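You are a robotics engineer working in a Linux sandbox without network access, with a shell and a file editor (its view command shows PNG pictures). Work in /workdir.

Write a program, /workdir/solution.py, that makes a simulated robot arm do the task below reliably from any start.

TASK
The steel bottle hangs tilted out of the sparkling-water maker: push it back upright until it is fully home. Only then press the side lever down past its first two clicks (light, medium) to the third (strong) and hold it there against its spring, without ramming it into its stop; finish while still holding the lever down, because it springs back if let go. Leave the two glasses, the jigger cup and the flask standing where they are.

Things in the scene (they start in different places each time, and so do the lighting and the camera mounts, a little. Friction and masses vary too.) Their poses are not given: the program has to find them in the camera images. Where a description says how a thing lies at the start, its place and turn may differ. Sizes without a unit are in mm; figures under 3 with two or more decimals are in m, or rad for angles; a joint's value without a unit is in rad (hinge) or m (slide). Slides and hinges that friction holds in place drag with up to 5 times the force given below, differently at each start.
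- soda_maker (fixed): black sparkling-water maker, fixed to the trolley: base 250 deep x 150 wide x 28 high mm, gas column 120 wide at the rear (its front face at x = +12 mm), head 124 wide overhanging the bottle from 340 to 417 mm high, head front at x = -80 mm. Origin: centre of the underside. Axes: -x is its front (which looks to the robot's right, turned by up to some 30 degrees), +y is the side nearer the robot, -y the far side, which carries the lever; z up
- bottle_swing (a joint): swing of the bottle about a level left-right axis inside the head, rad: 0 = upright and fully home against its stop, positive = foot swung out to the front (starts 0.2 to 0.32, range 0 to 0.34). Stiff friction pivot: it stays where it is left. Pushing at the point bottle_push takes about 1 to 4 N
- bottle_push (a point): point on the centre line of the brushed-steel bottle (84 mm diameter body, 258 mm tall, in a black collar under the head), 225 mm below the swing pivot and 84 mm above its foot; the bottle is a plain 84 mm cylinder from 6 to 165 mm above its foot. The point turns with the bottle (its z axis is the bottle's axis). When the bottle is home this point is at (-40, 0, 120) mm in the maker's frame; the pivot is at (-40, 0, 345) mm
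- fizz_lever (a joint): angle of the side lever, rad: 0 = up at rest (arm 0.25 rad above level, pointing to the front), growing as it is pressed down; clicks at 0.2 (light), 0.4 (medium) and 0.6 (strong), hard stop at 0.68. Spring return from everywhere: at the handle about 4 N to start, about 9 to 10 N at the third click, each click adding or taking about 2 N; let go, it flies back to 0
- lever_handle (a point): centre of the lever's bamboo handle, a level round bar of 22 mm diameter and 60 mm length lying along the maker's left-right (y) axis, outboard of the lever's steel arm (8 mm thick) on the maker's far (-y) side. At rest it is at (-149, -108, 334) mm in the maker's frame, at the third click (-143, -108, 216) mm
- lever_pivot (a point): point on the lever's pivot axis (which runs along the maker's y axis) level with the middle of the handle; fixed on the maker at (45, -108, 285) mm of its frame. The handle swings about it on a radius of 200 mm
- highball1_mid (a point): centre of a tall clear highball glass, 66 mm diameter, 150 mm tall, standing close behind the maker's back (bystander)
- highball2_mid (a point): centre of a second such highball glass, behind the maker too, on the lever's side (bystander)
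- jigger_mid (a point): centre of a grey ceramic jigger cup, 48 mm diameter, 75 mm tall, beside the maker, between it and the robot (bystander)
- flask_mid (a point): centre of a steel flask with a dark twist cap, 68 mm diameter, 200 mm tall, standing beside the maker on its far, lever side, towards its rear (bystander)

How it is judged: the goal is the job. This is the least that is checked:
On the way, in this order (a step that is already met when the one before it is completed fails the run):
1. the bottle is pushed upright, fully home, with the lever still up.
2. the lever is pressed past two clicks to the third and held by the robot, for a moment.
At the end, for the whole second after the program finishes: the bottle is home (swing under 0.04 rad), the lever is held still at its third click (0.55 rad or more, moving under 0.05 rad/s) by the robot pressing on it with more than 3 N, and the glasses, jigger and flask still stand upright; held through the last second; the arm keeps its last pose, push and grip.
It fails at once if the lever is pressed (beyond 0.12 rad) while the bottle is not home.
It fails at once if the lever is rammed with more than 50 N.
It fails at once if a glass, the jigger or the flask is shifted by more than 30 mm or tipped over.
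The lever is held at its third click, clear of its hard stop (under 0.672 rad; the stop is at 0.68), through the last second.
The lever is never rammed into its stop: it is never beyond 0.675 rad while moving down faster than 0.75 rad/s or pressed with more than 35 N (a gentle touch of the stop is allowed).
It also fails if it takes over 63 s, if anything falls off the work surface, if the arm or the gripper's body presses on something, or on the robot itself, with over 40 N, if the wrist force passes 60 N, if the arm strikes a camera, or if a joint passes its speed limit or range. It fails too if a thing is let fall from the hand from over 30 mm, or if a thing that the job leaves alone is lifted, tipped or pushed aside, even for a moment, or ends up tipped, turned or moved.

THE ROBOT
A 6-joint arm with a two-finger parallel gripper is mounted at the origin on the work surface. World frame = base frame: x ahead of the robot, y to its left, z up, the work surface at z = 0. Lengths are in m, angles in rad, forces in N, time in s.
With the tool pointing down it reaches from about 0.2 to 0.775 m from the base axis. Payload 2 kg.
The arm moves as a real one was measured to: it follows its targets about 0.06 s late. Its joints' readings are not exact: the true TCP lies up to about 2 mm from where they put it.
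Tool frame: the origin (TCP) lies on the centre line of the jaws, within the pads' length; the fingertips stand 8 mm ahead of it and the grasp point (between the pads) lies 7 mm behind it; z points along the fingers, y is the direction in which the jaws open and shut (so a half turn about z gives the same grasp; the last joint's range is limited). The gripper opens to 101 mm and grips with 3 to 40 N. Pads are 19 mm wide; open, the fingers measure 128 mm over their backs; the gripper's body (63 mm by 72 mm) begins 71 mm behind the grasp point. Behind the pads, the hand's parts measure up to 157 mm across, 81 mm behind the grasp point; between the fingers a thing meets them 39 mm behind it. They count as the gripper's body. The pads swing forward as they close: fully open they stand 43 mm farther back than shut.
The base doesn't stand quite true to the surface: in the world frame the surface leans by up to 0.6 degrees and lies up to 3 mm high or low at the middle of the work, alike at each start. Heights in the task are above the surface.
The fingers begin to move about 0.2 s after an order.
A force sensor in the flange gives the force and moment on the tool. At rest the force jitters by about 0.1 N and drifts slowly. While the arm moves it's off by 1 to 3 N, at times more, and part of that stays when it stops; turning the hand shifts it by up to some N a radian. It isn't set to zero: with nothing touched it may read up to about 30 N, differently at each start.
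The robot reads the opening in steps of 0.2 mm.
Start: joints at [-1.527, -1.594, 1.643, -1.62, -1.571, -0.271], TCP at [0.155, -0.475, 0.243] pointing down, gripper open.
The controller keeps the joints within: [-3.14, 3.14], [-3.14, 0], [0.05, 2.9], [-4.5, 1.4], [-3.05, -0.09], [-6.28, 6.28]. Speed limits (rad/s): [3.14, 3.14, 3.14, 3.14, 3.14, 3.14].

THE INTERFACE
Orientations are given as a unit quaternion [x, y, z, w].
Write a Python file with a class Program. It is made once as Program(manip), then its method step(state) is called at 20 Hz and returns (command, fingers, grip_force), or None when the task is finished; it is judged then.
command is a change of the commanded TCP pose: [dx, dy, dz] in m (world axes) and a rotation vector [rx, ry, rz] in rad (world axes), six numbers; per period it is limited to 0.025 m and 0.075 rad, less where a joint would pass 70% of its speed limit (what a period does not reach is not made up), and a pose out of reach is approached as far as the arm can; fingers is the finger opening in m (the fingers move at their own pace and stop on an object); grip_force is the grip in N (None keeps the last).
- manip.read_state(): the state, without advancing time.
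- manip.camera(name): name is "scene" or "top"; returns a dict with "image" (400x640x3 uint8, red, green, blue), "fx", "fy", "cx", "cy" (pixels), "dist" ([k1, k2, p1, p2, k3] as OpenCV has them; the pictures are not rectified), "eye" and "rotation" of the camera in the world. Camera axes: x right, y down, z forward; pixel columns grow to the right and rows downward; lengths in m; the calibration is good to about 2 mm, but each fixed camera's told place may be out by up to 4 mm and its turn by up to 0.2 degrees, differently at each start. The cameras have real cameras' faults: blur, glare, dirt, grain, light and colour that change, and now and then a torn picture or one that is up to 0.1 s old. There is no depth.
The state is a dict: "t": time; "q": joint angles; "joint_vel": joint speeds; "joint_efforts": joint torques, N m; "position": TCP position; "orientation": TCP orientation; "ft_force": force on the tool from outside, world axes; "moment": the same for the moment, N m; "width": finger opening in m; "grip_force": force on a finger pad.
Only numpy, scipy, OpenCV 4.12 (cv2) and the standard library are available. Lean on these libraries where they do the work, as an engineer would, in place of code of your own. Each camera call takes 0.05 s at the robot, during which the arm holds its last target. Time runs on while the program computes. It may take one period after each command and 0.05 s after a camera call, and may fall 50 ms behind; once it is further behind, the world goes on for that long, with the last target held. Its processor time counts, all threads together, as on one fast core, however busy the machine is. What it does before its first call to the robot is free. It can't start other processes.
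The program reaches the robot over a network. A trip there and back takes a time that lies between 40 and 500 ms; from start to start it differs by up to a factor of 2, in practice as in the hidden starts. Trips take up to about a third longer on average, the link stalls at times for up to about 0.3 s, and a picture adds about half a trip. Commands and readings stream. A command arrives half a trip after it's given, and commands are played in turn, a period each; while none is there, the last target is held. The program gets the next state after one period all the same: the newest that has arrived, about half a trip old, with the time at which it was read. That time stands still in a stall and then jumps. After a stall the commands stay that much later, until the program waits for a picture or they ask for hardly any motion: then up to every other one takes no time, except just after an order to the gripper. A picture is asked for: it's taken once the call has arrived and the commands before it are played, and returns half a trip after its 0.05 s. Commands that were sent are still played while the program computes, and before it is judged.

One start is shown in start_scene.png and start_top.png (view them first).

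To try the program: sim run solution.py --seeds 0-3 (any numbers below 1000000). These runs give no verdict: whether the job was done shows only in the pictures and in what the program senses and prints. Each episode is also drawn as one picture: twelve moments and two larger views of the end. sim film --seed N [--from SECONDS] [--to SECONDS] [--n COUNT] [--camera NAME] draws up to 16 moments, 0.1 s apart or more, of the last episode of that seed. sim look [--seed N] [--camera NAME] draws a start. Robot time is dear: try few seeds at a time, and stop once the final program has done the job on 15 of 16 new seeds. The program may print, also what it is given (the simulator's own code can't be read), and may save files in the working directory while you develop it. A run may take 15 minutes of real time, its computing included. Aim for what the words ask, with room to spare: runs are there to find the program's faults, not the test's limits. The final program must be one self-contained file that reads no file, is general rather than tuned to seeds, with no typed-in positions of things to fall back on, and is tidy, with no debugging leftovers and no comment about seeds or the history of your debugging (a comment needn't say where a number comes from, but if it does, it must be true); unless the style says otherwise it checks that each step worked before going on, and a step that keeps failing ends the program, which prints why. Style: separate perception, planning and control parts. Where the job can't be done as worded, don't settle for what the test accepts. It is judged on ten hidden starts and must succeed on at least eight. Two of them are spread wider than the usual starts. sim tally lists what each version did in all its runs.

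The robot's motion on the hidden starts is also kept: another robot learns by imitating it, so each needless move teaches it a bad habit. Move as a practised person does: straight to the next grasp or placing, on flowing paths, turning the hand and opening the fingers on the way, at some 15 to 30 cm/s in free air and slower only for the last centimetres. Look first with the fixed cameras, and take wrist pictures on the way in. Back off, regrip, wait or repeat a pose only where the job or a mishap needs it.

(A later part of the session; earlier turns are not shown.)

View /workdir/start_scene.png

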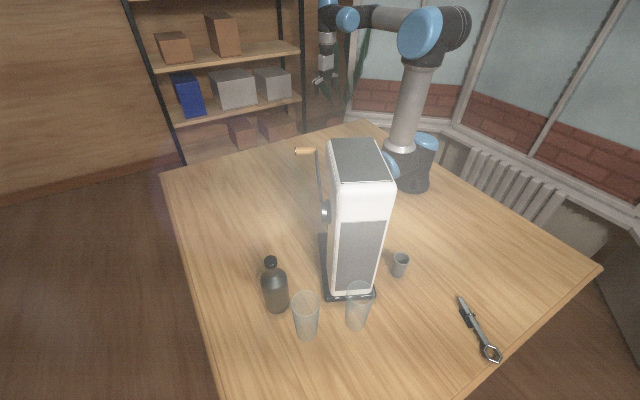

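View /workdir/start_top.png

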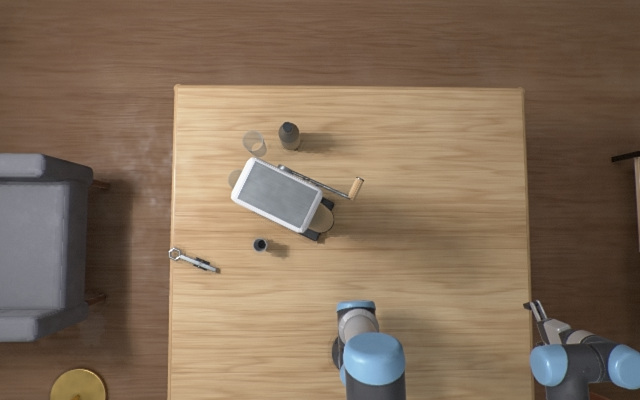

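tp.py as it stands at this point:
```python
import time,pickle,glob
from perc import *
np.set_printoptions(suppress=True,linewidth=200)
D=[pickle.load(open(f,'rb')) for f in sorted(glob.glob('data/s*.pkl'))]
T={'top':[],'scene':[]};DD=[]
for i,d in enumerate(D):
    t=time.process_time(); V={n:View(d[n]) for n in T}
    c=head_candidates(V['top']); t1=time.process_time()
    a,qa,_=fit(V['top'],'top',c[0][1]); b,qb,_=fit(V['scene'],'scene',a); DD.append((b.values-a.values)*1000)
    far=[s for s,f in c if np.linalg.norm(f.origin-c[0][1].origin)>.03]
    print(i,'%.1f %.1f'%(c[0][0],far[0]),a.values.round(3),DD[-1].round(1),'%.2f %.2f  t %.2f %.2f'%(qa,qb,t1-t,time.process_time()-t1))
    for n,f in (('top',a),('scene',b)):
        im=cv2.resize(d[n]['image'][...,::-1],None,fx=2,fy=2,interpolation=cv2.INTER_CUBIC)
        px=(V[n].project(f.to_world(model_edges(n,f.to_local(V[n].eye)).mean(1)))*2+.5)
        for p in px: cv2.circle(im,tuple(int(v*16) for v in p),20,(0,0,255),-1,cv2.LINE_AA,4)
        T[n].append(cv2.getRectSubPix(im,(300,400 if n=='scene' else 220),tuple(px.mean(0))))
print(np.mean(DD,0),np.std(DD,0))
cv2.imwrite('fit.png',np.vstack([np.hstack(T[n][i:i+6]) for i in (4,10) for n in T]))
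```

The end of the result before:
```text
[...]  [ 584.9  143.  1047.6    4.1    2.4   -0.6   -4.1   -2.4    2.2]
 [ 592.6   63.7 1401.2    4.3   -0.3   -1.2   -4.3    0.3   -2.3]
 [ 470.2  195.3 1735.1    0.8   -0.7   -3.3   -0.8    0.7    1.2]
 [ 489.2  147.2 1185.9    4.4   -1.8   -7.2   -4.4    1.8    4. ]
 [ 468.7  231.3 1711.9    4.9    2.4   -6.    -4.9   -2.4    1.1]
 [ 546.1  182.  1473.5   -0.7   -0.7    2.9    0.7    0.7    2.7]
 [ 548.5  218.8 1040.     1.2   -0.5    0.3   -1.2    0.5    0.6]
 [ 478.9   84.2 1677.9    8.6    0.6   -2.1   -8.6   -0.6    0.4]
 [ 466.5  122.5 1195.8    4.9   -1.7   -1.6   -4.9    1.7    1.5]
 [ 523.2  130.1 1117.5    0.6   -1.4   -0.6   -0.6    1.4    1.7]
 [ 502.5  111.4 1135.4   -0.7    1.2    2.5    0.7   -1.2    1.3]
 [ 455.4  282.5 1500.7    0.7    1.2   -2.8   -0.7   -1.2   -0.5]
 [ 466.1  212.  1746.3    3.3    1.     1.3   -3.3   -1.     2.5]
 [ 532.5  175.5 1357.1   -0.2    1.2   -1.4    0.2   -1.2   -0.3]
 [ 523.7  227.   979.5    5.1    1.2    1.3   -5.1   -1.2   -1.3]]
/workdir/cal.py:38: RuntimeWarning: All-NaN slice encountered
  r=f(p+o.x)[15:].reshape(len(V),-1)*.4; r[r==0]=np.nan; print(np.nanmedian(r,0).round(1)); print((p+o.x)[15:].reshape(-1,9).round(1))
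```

```bash
cd /workdir; cat >> cal.py <<'E'
setm(m);T=[]
for i in (1,4,5,8,9,15,13,2,0):
    v=V[i]['top']; a,qa,(px,nr,w)=fit(v,'top',C[i]); S=6
    im=cv2.resize(D[i]['top']['image'][...,::-1],None,fx=S,fy=S,interpolation=cv2.INTER_CUBIC)
    pm=v.project(a.to_world(model_edges('top',a.to_local(v.eye)).mean(1)))
    for p,q,ww in zip(pm,px,w):
        if ww>0:
            cv2.circle(im,tuple(int((x+.5)*S) for x in p),2,(0,0,255),-1);cv2.circle(im,tuple(int((x+.5)*S) for x in q),2,(0,255,0),-1)
    T.append(cv2.getRectSubPix(im,(660,520),tuple(pm.mean(0)*S)))
cv2.imwrite('fit.png',np.vstack([np.hstack(T[i:i+3]) for i in (0,3,6)]))
E
OMP_NUM_THREADS=1 python3 cal.py >/dev/null 2>&1
```

View /workdir/fit.png

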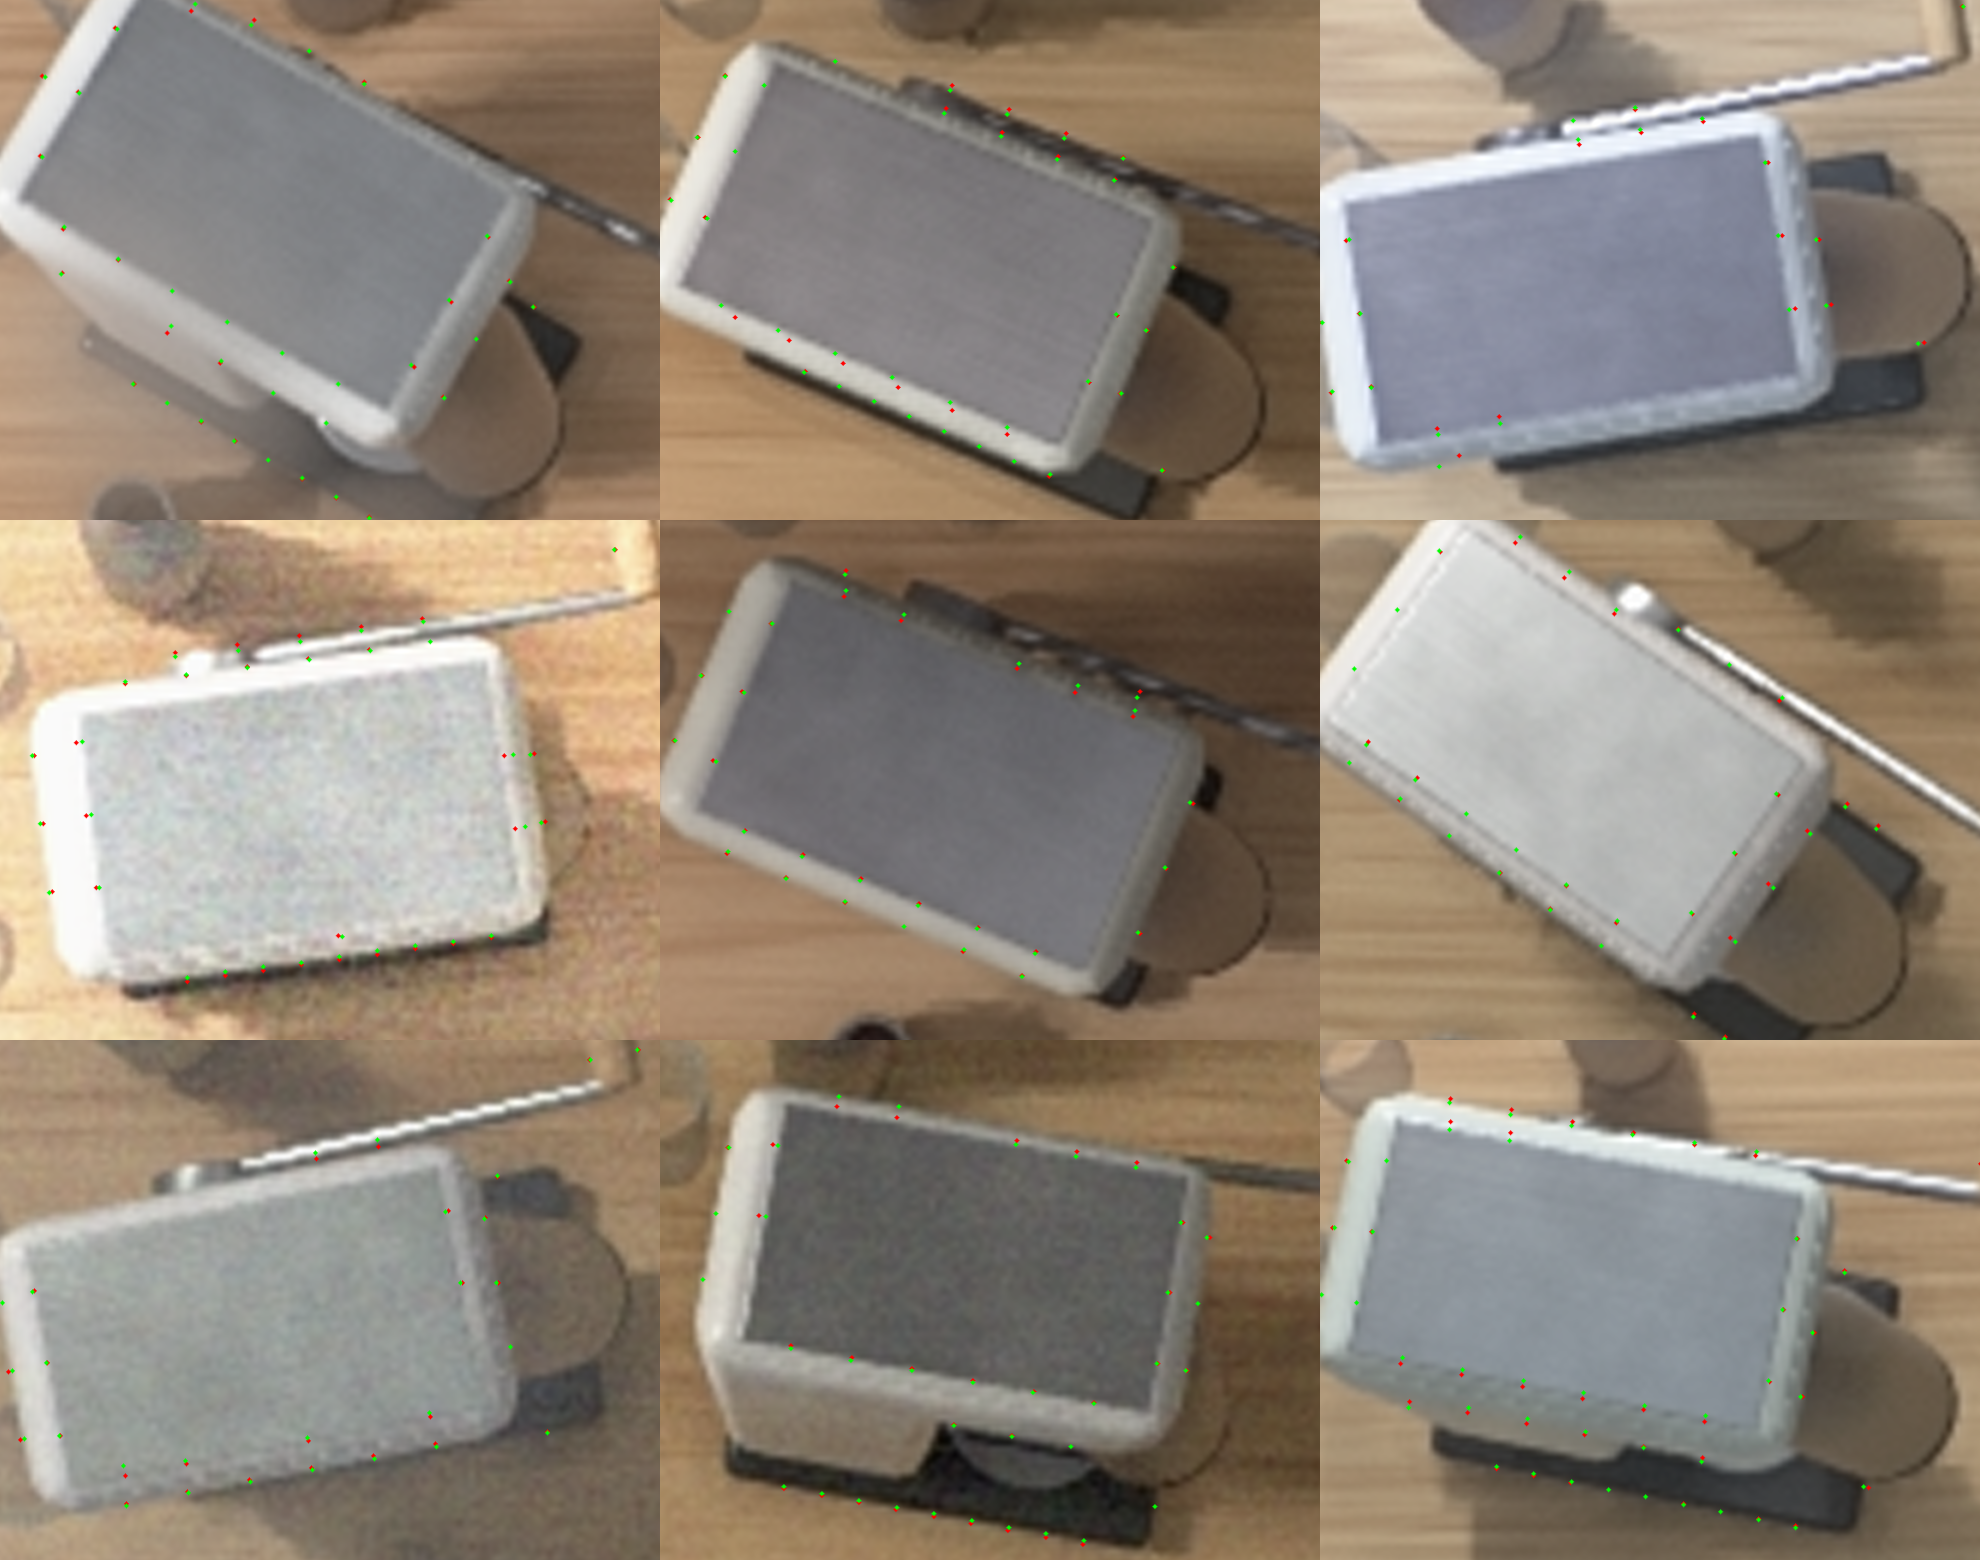

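```bash
cd /workdir; cat > p_head.py <<'E'
"""Push the bottle of a sparkling-water maker home, then hold its lever at the third click.

Perception fits an edge model of the maker to both fixed cameras, planning lays out the paths
of the shut fingertips in the maker's frame, and control streams them while feeling for contact.
"""
from collections import deque, namedtuple

import cv2
import numpy as np
from scipy.interpolate import BSpline
from scipy.optimize import least_squares
from scipy.spatial.transform import Rotation, Slerp

cv2.setNumThreads(1)

# The maker, in its own frame (m, rad). Boxes are given by two opposite corners.
BASE = np.array([(-0.125, -0.075, 0.0), (0.125, 0.075, 0.028)])
COLUMN = np.array([(0.012, -0.060, 0.028), (0.123, 0.060, 0.340)])
HEAD = np.array([(-0.080, -0.062, 0.340), (0.125, 0.062, 0.417)])
LID = np.array([(-0.065, -0.050, 0.4175), (0.106, 0.050, 0.4175)])  # grey plate on the head
PANEL = np.array([(0.125, -0.048, 0.067), (0.125, 0.048, 0.331)])  # grey plate on the back
BOTTLE_SPACE = np.array([(-0.180, -0.042, 0.040), (0.0, 0.042, 0.120)])
BASE_ROUNDING, HEAD_ROUNDING = 0.008, 0.014
BOTTLE_PIVOT = np.array([-0.040, 0.0, 0.345])
BOTTLE_RADIUS, BOTTLE_PUSH_DEPTH, BOTTLE_MAX_SWING = 0.042, 0.225, 0.34
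LEVER_PIVOT = np.array([0.045, -0.108, 0.285])
LEVER_LENGTH, LEVER_REST_RISE, THIRD_CLICK = 0.200, 0.25, 0.60
LEVER_ARM_Y, LEVER_ARM_RADIUS = -0.074, 0.0045
HANDLE_RADIUS, HANDLE_LENGTH = 0.011, 0.060

X, Y, Z = np.eye(3)


class StepFailed(Exception):
    """A step of the job did not work; the message says why."""


def unit(v):
    return v / np.linalg.norm(v, axis=-1, keepdims=True)


def handle_centre(angle):
    rise = LEVER_REST_RISE - np.asarray(angle)[..., None]
    return LEVER_PIVOT + LEVER_LENGTH * (np.sin(rise) * Z - np.cos(rise) * X)


class Frame:
    """The maker's frame, from (x, y, z, yaw, lean about world x, lean about world y)."""

    def __init__(self, values):
        self.origin = values[:3]
        self.rotation = Rotation.from_euler("zxy", values[3:6])
        self.axes = self.rotation.as_matrix()

    def to_world(self, points):
        return points @ self.axes.T + self.origin

    def to_local(self, points):
        return (points - self.origin) @ self.axes


# ---------------------------------------------------------------------------- perception

# Weights on how the colour changes going outwards over an edge: (brighter, darker, warmer).
PLATE_TO_BODY = (1.0, 0.1, 0.1)
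BODY_TO_WOOD = (0.1, 0.3, 1.0)
DARK_TO_WOOD = (0.7, 0.0, 0.7)
STEEL_TO_WOOD = (0.3, 0.3, 1.0)
ANY_CHANGE = (0.7, 0.7, 0.7)


class View:
    """A calibrated picture, kept as brightness and warmth (red minus blue)."""

    def __init__(self, shot):
        self.shot = shot
        self.eye = np.asarray(shot["eye"], float)
        self.axes = Rotation.from_quat(shot["rotation"]).as_matrix()
        mix = np.float32([[0.3, 0.5, 0.2], [1.0, 0.0, -1.0]])
        self.image = cv2.GaussianBlur(cv2.transform(np.float32(shot["image"]), mix), (0, 0), 0.6)

    def project(self, points):
        p = (points - self.eye) @ self.axes
        x, y = p[..., 0] / p[..., 2], p[..., 1] / p[..., 2]
        k1, k2, p1, p2, k3 = self.shot["dist"]
        r2 = x * x + y * y
        radial = 1 + r2 * (k1 + r2 * (k2 + r2 * k3))
        u = x * radial + 2 * p1 * x * y + p2 * (r2 + 2 * x * x)
        v = y * radial + 2 * p2 * x * y + p1 * (r2 + 2 * y * y)
        return np.stack([self.shot["fx"] * u + self.shot["cx"],
                         self.shot["fy"] * v + self.shot["cy"]], axis=-1)

    def sample(self, pixels):
        rows = np.float32(pixels).reshape(len(pixels), -1, 2)
        colours = cv2.remap(self.image, rows, None, cv2.INTER_LINEAR,
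                            borderMode=cv2.BORDER_REPLICATE)
        return colours.reshape(pixels.shape)


def plate_edges(plate):
    """The four edges of a flat box, as (end, end, outward direction)."""
    for axis in np.flatnonzero(plate[1] > plate[0]):
        for corner, sign in enumerate((-1, 1)):
            ends = plate.copy()
            ends[:, axis] = plate[corner, axis]
            yield ends[0], ends[1], sign * np.eye(3)[axis]


def rod_edges(a, b, radius, eye):
    """The two outlines of a round rod as seen from eye."""
    side = unit(np.cross(b - a, eye - a))
    return [(a + radius * out, b + radius * out, out) for out in (side, -side)]


def box_edges(box, rounding, eye):
    """The four level outlines of a rounded box as seen from an eye above it."""
    core = box + [[rounding], [-rounding]]
    height = core[1, 2] - core[0, 2]
    core[0, 2] = core[1, 2]
    for a, b, out in plate_edges(core):
        drop = height * Z * ((eye - a) @ out > rounding)
        yield max(rod_edges(a - drop, b - drop, rounding, eye), key=lambda edge: edge[2] @ out)


def hidden(points, eye, boxes):
    """Which points lie behind one of the boxes, or too near its outline to be told from it."""
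    result = np.zeros(len(points), bool)
    for box in boxes:
        t = ((box + [[-0.004], [0.004]])[:, None] - points) / (eye - points + 1e-12)
        enter, leave = t.min(axis=0).max(axis=1), t.max(axis=0).min(axis=1)
        result |= (enter < leave) & (leave > 0)
    return result


class EdgeModel:
    """The maker's edges as one camera sees them, cut into short pieces."""

    PIECE = 0.025
    PIXEL_STEP = 0.25

    def __init__(self, view, pose):
        self.view = view
        eye = Frame(pose).to_local(view.eye)
        pieces = []
        for (a, b, out), contrast, screens in self.edges(eye):
            count = round(np.linalg.norm(b - a) / self.PIECE)
            span = 0.88 * (b - a) / count
            centres = (a + b) / 2 + np.outer(np.arange(count) - (count - 1) / 2, span)
            pieces += [(c, span, out, contrast) for c in centres[~hidden(centres, eye, screens)]]
        self.centres, self.spans, self.outward, self.contrast = map(np.array, zip(*pieces))

    @staticmethod
    def edges(eye):
        """Yield (edge, its contrast, the boxes that may hide it)."""
        overhead = unit(eye - LID.mean(axis=0))[2] > 0.85
        for edge in plate_edges(LID):
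            rim_shows = overhead or (eye - edge[0]) @ edge[2] > -0.05
            yield edge, PLATE_TO_BODY if rim_shows else ANY_CHANGE, ()
        if overhead:
            for edge in box_edges(HEAD, HEAD_ROUNDING, eye):
                yield edge, BODY_TO_WOOD, ()
        else:
            for edge in plate_edges(PANEL):
                yield edge, PLATE_TO_BODY, ()
        for edge in box_edges(BASE, BASE_ROUNDING, eye):
            yield edge, DARK_TO_WOOD, (HEAD, COLUMN, BOTTLE_SPACE)
        handle, half = handle_centre(0.0), HANDLE_LENGTH / 2 * Y
        for edge in rod_edges(handle - half, handle + half, HANDLE_RADIUS, eye):
            yield edge, ANY_CHANGE, (HEAD,)
        arm = np.array([handle, 0.2 * handle + 0.8 * LEVER_PIVOT])
        arm[:, 1] = LEVER_ARM_Y
        for edge in rod_edges(*arm, LEVER_ARM_RADIUS, eye):
            yield edge, STEEL_TO_WOOD, (HEAD, COLUMN)

    def measure(self, pose, reach):
        """Look for each piece up to reach pixels to either side of where pose puts it.

        Returns the offsets tried, the edge strength (piece, offset), and the offset that a
        change of pose gives (piece, pose value).
        """
        def pixels(points, at=pose):
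            return self.view.project(Frame(at).to_world(points))

        middle = pixels(self.centres)
        along = pixels(self.centres + self.spans / 2) - pixels(self.centres - self.spans / 2)
        normal = unit(along[:, ::-1] * [1, -1])
        outward = pixels(self.centres + 0.001 * self.outward) - middle
        normal *= np.sign((normal * outward).sum(axis=1, keepdims=True))
        offsets = np.arange(-reach - 0.5, reach + 0.6, self.PIXEL_STEP)
        grid = (middle[:, None, None] + offsets[:, None, None] * normal[:, None, None]
                + np.linspace(-0.5, 0.5, 9)[:, None] * along[:, None, None])
        profile = self.view.sample(grid).mean(axis=2)
        change = (profile[:, 4:] - profile[:, :-4])[..., [0, 0, 1]] * [1, -1, 1]
        strength = np.linalg.norm(np.maximum(change, 0) * self.contrast[:, None], axis=-1)
        slopes = [((pixels(self.centres, pose + 1e-4 * e) - middle) * normal).sum(axis=1) / 1e-4
                  for e in np.eye(6)]
        return offsets[2:-2], strength, np.transpose(slopes)

    def snap(self, pose, limits, steps):
        """The best pose on a grid of changes to (x, y, z, yaw)."""
        offsets, strength, slopes = self.measure(pose, 20)
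        ticks = [np.arange(-limit, limit + step / 2, step) for limit, step in zip(limits, steps)]
        changes = np.stack(np.meshgrid(*ticks, 0, 0), axis=-1).reshape(-1, 6)
        index = np.rint((changes @ slopes.T - offsets[0]) / self.PIXEL_STEP).astype(int)
        merit = cv2.GaussianBlur(np.log(strength + 2), (9, 1), 2)
        score = merit[np.arange(len(merit)), index.clip(0, len(offsets) - 1)].sum(axis=1)
        return pose + changes[score.argmax()]

    def match(self, pose, reach):
        """Each piece's offset to its strongest edge, its weight (0 for none) and its slopes."""
        offsets, strength, slopes = self.measure(pose, reach)
        found, peak = offsets[strength.argmax(axis=1)], strength.max(axis=1)
        weight = (abs(found) < reach) * (peak > 2) * np.sqrt(np.minimum(peak / 12, 1))
        return found, weight, slopes


def outline_score(plan, boxes, cell, slack):
    """For each cell of a plan view, how well the outlines of boxes centred there show."""
    score = 0
    for axis in (0, 1):
        across, along = np.eye(2, dtype=int)[[axis, 1 - axis]]
        run = 2 * int(0.4 * np.ptp(LID[:, 1 - axis]) / cell)
        slope = cv2.blur(cv2.Sobel(plan, -1, *across, ksize=1), tuple(1 + run * along))
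        edge = cv2.log(slope[..., 0] ** 2 + slope[..., 1] ** 2 + 16)
        edge = cv2.dilate(edge, np.ones(1 + 2 * slack * along, np.uint8)) + 0.5 * edge
        for side in np.ravel([box[:, axis] for box in boxes]):
            score = score + np.roll(edge, -round(side / cell), axis=1 - axis)
    return score


def rough_poses(top, scene):
    """Search both pictures, laid flat at the lid's height, for the head; best turns first."""
    cell, size = 0.004, 190
    ticks = (np.arange(size) - (size - 1) / 2) * cell
    centre = top.eye * [1, 1, 0]
    plane = centre + np.dstack([*np.meshgrid(ticks, ticks), np.full((size, size), LID[0, 2])])
    plans = [view.sample(view.project(plane)) for view in (top, scene)]
    found = []
    for degrees in range(26, 155, 4):  # the maker's front looks broadly to the robot's right
        turn = cv2.getRotationMatrix2D(((size - 1) / 2,) * 2, degrees, 1)
        above, aside = (cv2.warpAffine(plan, turn, (size, size), borderMode=cv2.BORDER_REPLICATE)
                        for plan in plans)
        score = outline_score(above, (LID, HEAD), cell, 1) + outline_score(aside, (LID,), cell, 3)
        _, best, _, (column, row) = cv2.minMaxLoc(score)
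        pose = np.array([*centre, np.radians(degrees), 0, 0])
        pose[:3] = Frame(pose).to_world(np.array([ticks[column], ticks[row], 0]))
        found.append((best, pose))
    return [pose for _, pose in sorted(found, key=lambda item: -item[0])]


def refine_pose(top, scene, rough):
    """Fit the edge model to both views; returns the pose and each view's share of edges found.

    The cameras' told places are a little off, so each sees the maker shifted; half the
    difference between the two is fitted along with the pose.
    """
    above, aside = EdgeModel(top, rough), EdgeModel(scene, rough)
    by_scene = aside.snap(rough, (0.018, 0.018, 0.009, 0.06), (0.003, 0.003, 0.003, 0.02))
    by_top = above.snap(by_scene, (0.012, 0.012, 0, 0.02), (0.0015, 0.0015, 1, 0.01))
    values = np.concatenate([(by_scene + by_top) / 2, (by_scene - by_top)[:3] / 2])
    models = [EdgeModel(view, values[:6]) for view in (top, scene)]
    as_seen = [np.hstack([np.eye(6), sign * np.eye(6, 3)]) for sign in (-1, 1)]
    spread = np.array([np.inf, np.inf, 0.004, np.inf, 0.006, 0.006, 0.002, 0.002, 0.002])

    def misfit(change, matches):
        edges = [weight * (slopes @ seen @ change - found) / 0.5
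                 for (found, weight, slopes), seen in zip(matches, as_seen)]
        return np.concatenate([*edges, (values + change) / spread])

    for reach in (2.5, 2, 1.5, 1.5):
        matches = [model.match(seen @ values, reach) for model, seen in zip(models, as_seen)]
        values = values + least_squares(misfit, np.zeros(9), args=(matches,), loss="soft_l1",
                                        x_scale=0.002, ftol=1e-3).x
    shares = [np.mean((weight > 0) & (abs(found) < 0.8)) for found, weight, _ in matches]
    return values, shares
E
cat > tp.py <<'E'
import time,pickle,glob,sys
from p_head import *
np.set_printoptions(suppress=True,linewidth=200)
D=[pickle.load(open(f,'rb')) for f in sorted(glob.glob('data/s*.pkl'))]
T=[];A=[]
for i,d in enumerate(D):
    t=time.process_time(); top,sc=View(d['top']),View(d['scene'])
    c=rough_poses(top,sc); t1=time.process_time()
    v,q=refine_pose(top,sc,c[0]); t2=time.process_time(); A.append(v)
    v2,q2=refine_pose(top,sc,c[1]); _,q3=refine_pose(top,sc,c[0]+[.03,.03,0,.1,0,0])
    print(i,(v*1e3).round(1),np.round(q,2),((c[0]-v[:6])*1e3)[[0,1,3]].round(),((v2-v)*1e3)[[0,1,3]].round(1),np.round(q2,2),np.round(q3,2),'t %.2f %.2f'%(t1-t,t2-t1))
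    S=4; im=cv2.resize(d['top']['image'][...,::-1],None,fx=S,fy=S,interpolation=cv2.INTER_CUBIC)
    p=v[:6].copy(); p[:3]-=v[6:]; px=top.project(Frame(p).to_world(EdgeModel(top,p).centres))
    for p in px: cv2.circle(im,tuple(int((x+.5)*S) for x in p),2,(0,0,255),-1)
    T.append(cv2.getRectSubPix(im,(520,400),tuple((px.max(0)+px.min(0))/2*S)))
print((np.mean(A,0)*1e3).round(1),(np.std(A,0)*1e3).round(1))
cv2.imwrite('fit.png',np.vstack([np.hstack(T[i:i+4]) for i in (0,4,8,12)]))
E
OMP_NUM_THREADS=1 python3 tp.py
```

View /workdir/fit.png

```text
0 [ 534.7  177.8   -5.6 1372.6   -3.6   15.3    2.1   -1.9    1. ] [0.75 0.88] [  3.   7. -11.] [-0.   0.1 -0.4] [0.76 0.89] [0.46 0.63] t 0.15 0.09
1 [ 584.   142.4   -4.5 1045.3   -3.    14.2   -3.5   -1.8    3.2] [0.84 1.  ] [  7.   4. -33.] [0.  0.1 0.4] [0.84 1.  ] [0.72 0.57] t 0.12 0.06
2 [ 594.6   63.7   -6.5 1421.7   -1.     8.3   -2.7    1.2    1. ] [0.87 0.78] [5. 1. 9.] [ 0.7 -0.   3.1] [0.89 0.81] [0.89 0.81] t 0.11 0.05
3 [ 467.5  194.1   -3.8 1735.3   -5.4   19.9    0.5    1.7    1.6] [0.82 0.93] [ 12.   3. -25.] [0.  0.2 0.9] [0.82 0.92] [0.9  0.81] t 0.11 0.06
4 [ 485.5  148.7   -0.8 1202.7   -0.3   14.     1.6    0.9    2. ] [0.89 0.83] [ 6. -3. 19.] [ 0.1 -0.2  0.3] [0.87 0.83] [0.89 0.83] t 0.10 0.05
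5 [ 463.2  230.7   -6.2 1716.4   -0.3   14.8   -0.    -1.2    3.2] [0.9  0.88] [ 6.  3. -6.] [ 0.2 -0.1  0.7] [0.92 0.87] [0.38 0.7 ] t 0.08 0.05
6 [ 546.8  182.5   -0.8 1488.4   -0.4   15.4    2.3    1.2    1.2] [0.67 0.86] [ 2. -4. 13.] [ 0.  -0.1 -0.2] [0.65 0.84] [0.73 0.82] t 0.09 0.05
7 [ 548.7  217.7   -3.2 1052.    -5.7   13.2    0.6    1.4    1.6] [0.82 0.91] [ 7. -2. 30.] [ 0.1  0.  -0.3] [0.82 0.89] [0.88 0.78] t 0.09 0.05
8 [ 470.6   83.5   -3.3 1680.1   -6.    25.3   -1.9    0.9    1.3] [0.8  0.92] [13.  5. 30.] [-0.   0.1 -0.4] [0.8 0.9] [0.8  0.84] t 0.08 0.04
9 [ 461.6  123.7    0.2 1211.6   -2.    16.1    1.6    0.9   -0.9] [0.61 0.89] [ 6.  1. 10.] [-0.2 -0.1  0.3] [0.62 0.89] [0.59 0.64] t 0.09 0.05
10 [ 523.8  128.6   -2.6 1133.5   -4.7   12.3    0.6    1.9    0.8] [0.82 0.93] [ 6. -1. 18.] [-0.1 -0.1 -0. ] [0.82 0.93] [0.82 0.93] t 0.10 0.05
11 [ 503.2  111.1   -1.2 1150.6   -2.4   12.6    2.1   -0.8   -0.5] [0.76 0.9 ] [4. 1. 1.] [-0.1 -0.1 -0.7] [0.77 0.88] [0.61 0.9 ] t 0.09 0.04
12 [ 454.6  281.9   -5.4 1506.6   -3.5   17.5    0.6   -0.1    2.2] [0.72 0.87] [ 6. -1. -6.] [ 0.1 -0.  -0.4] [0.72 0.88] [0.72 0.63] t 0.08 0.04
13 [ 463.2  210.7   -2.  1749.9   -5.4   19.6   -1.6    0.3    1.2] [0.81 0.9 ] [13.  3. 30.] [-0.   0.  -0.2] [0.81 0.9 ] [0.71 0.7 ] t 0.08 0.04
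14 [ 532.9  175.2   -3.8 1370.3   -1.3   13.5    1.4   -0.4   -0. ] [0.81 0.92] [ 6.  2. -9.] [ 0.  -0.1  0.2] [0.81 0.92] [0.75 0.9 ] t 0.08 0.04
15 [520.2 227.2  -1.7 989.6  -1.   12.9   0.1  -1.   -2.3] [0.74 0.82] [ 8. -0. 23.] [-0.1  0.1 -1.2] [0.75 0.82] [0.61 0.77] t 0.08 0.04
[ 509.7  168.7   -3.2 1364.2   -2.9   15.3    0.2    0.2    1. ] [ 43.8  56.7   2.  254.6   2.    3.8   1.7   1.2   1.4]
```

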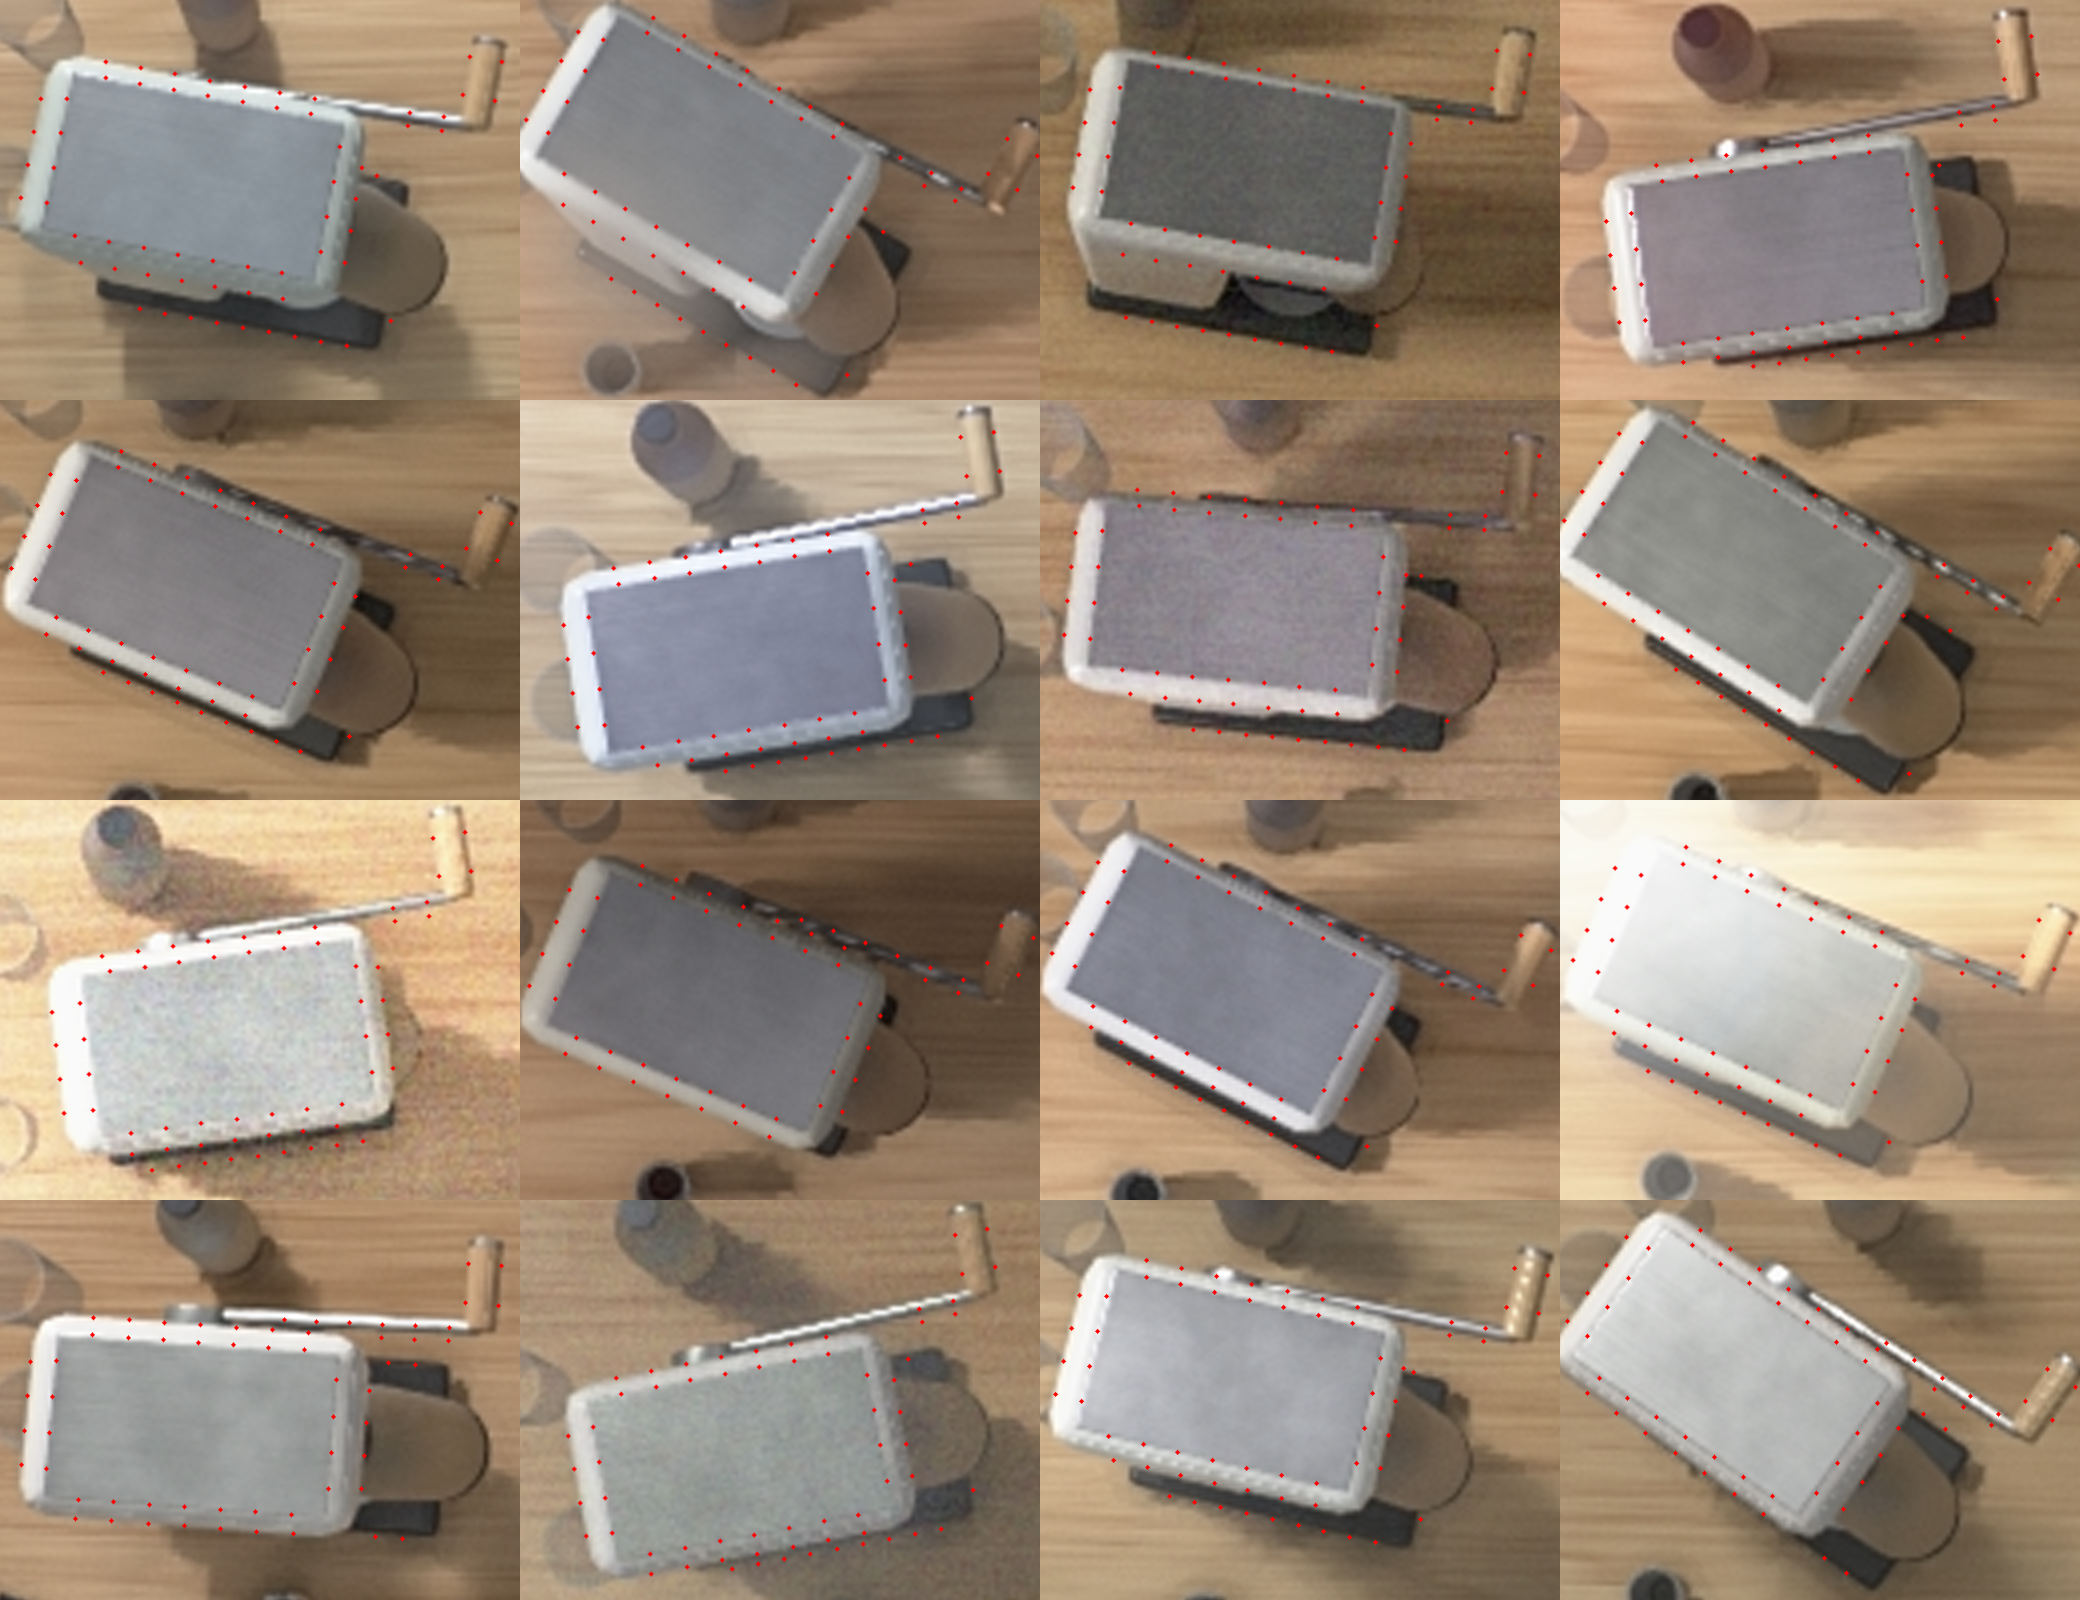

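```bash
cd /workdir; python3 - <<'E'
s=open('p_head.py').read()
s=s.replace("= 0.008, 0.014","= 0.012, 0.014")
s=s.replace("    shares = [","    matches = [model.match(seen @ values, 4) for model, seen in zip(models, as_seen)]\n    shares = [")
s=s.replace("(abs(found) < 0.8)","(abs(found) <= 1)")
open('p_head.py','w').write(s)
E
OMP_NUM_THREADS=1 python3 tp.py
python3 - <<'E'
import numpy as np
def fk(q):
    T=np.eye(4)
    for t,d,a,al in zip(q,[.1625,0,0,.1333,.0997,.0996],[0,-.425,-.3922,0,0,0],[np.pi/2,0,0,np.pi/2,-np.pi/2,0]):
        c,s,ca,sa=np.cos(t),np.sin(t),np.cos(al),np.sin(al)
        T=T@np.array([[c,-s*ca,s*sa,a*c],[s,c*ca,-c*sa,a*s],[0,sa,ca,d],[0,0,0,1]])
    return T
print(fk([-1.5273,-1.5939,1.6434,-1.6203,-1.5708,-.2713]).round(4))
E
```

```text
0 [ 534.9  178.1   -5.  1371.8   -3.1   14.6    2.2   -1.8    0.6] [0.76 0.95] [  3.   7. -10.] [ 0.1  0.2 -0. ] [0.76 0.95] [0.47 0.73] t 0.12 0.07
1 [ 584.3  143.2   -4.3 1045.5   -2.1   13.6   -3.3   -1.5    3.4] [0.81 0.88] [  6.   3. -33.] [ 0.2 -0.2  2.3] [0.81 0.88] [0.54 0.52] t 0.10 0.06
2 [ 594.5   64.1   -6.4 1420.2   -0.9    9.    -2.6    1.5    1.3] [0.87 0.89] [ 5.  1. 11.] [0.1 0.1 0.4] [0.85 0.89] [0.9  0.86] t 0.11 0.06
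3 [ 468.5  194.6   -3.3 1736.9   -4.9   18.8    1.     2.1    1.7] [0.76 0.9 ] [ 11.   2. -27.] [-0.   0.1 -0.6] [0.76 0.9 ] [0.82 0.9 ] t 0.10 0.06
4 [ 485.7  148.9   -0.6 1203.1   -0.5   13.9    1.9    1.4    2.3] [0.87 0.93] [ 6. -3. 19.] [-0.  -0.2 -0.2] [0.87 0.94] [0.87 0.94] t 0.10 0.06
5 [ 464.2  231.1   -5.9 1716.3   -0.2   13.7    0.4   -0.9    3.5] [0.85 0.93] [ 5.  2. -6.] [ 0.2 -0.1  0.7] [0.85 0.93] [0.34 0.65] t 0.07 0.05
6 [ 547.   182.7   -0.4 1487.8   -0.5   15.2    2.5    1.5    1.2] [0.73 0.99] [ 1. -4. 13.] [0.1 0.1 0.2] [0.74 0.99] [0.74 0.88] t 0.10 0.06
7 [ 549.   218.2   -3.2 1050.8   -4.8   12.6    0.7    1.5    1.8] [0.82 0.89] [ 7. -3. 31.] [ 0.1 -0.1  1. ] [0.82 0.89] [0.85 0.88] t 0.10 0.06
8 [ 471.8   84.4   -3.  1679.9   -4.5   22.9   -1.8    1.2    1.4] [0.72 0.89] [12.  4. 31.] [ 0.  -0.1  0.5] [0.72 0.9 ] [0.75 0.89] t 0.07 0.04
9 [ 462.   123.9    0.3 1210.9   -2.7   15.7    2.     1.4   -0.6] [0.64 0.89] [ 6.  0. 11.] [ 0.1 -0.   0.4] [0.64 0.89] [0.5  0.75] t 0.12 0.05
10 [ 524.1  129.1   -2.  1133.6   -4.4   12.     0.9    2.4    0.7] [0.84 0.93] [ 6. -1. 18.] [0.1 0.  0.2] [0.82 0.93] [0.84 0.93] t 0.09 0.04
11 [ 503.5  111.7   -1.  1150.2   -1.5   12.3    2.3   -0.5   -0.5] [0.75 0.91] [4. 1. 2.] [-0.  -0.2 -0. ] [0.75 0.9 ] [0.59 0.91] t 0.08 0.04
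12 [ 455.8  281.9   -5.1 1507.6   -3.6   15.1    0.8    0.1    2.1] [0.69 0.92] [ 5. -1. -7.] [-0.   0.2 -0.7] [0.7  0.92] [0.67 0.72] t 0.07 0.04
13 [ 464.6  211.4   -2.2 1747.8   -4.1   15.9   -1.5    0.3    1.5] [0.57 0.88] [12.  3. 32.] [0.2 0.1 0.5] [0.59 0.88] [0.66 0.94] t 0.07 0.04
14 [ 533.3  175.2   -3.1 1371.2   -1.8   13.     1.7   -0.    -0.1] [0.87 0.98] [  5.   2. -10.] [ 0.1  0.2 -0.9] [0.87 0.98] [0.68 0.98] t 0.07 0.04
15 [520.8 227.8  -2.  989.1   0.   11.7  -0.1  -1.   -1.9] [0.71 0.89] [ 7. -1. 23.] [ 0.2 -0.1  0.9] [0.69 0.85] [0.63 0.8 ] t 0.07 0.04
[ 510.3  169.1   -2.9 1363.9   -2.5   14.4    0.5    0.5    1.1] [ 43.5  56.7   1.9 254.7   1.7   3.1   1.8   1.3   1.4]
[[ 0.9509  0.3096  0.     -0.1541]
 [ 0.3096 -0.9509  0.      0.4754]
 [ 0.     -0.     -1.      0.4684]
 [ 0.      0.      0.      1.    ]]
```

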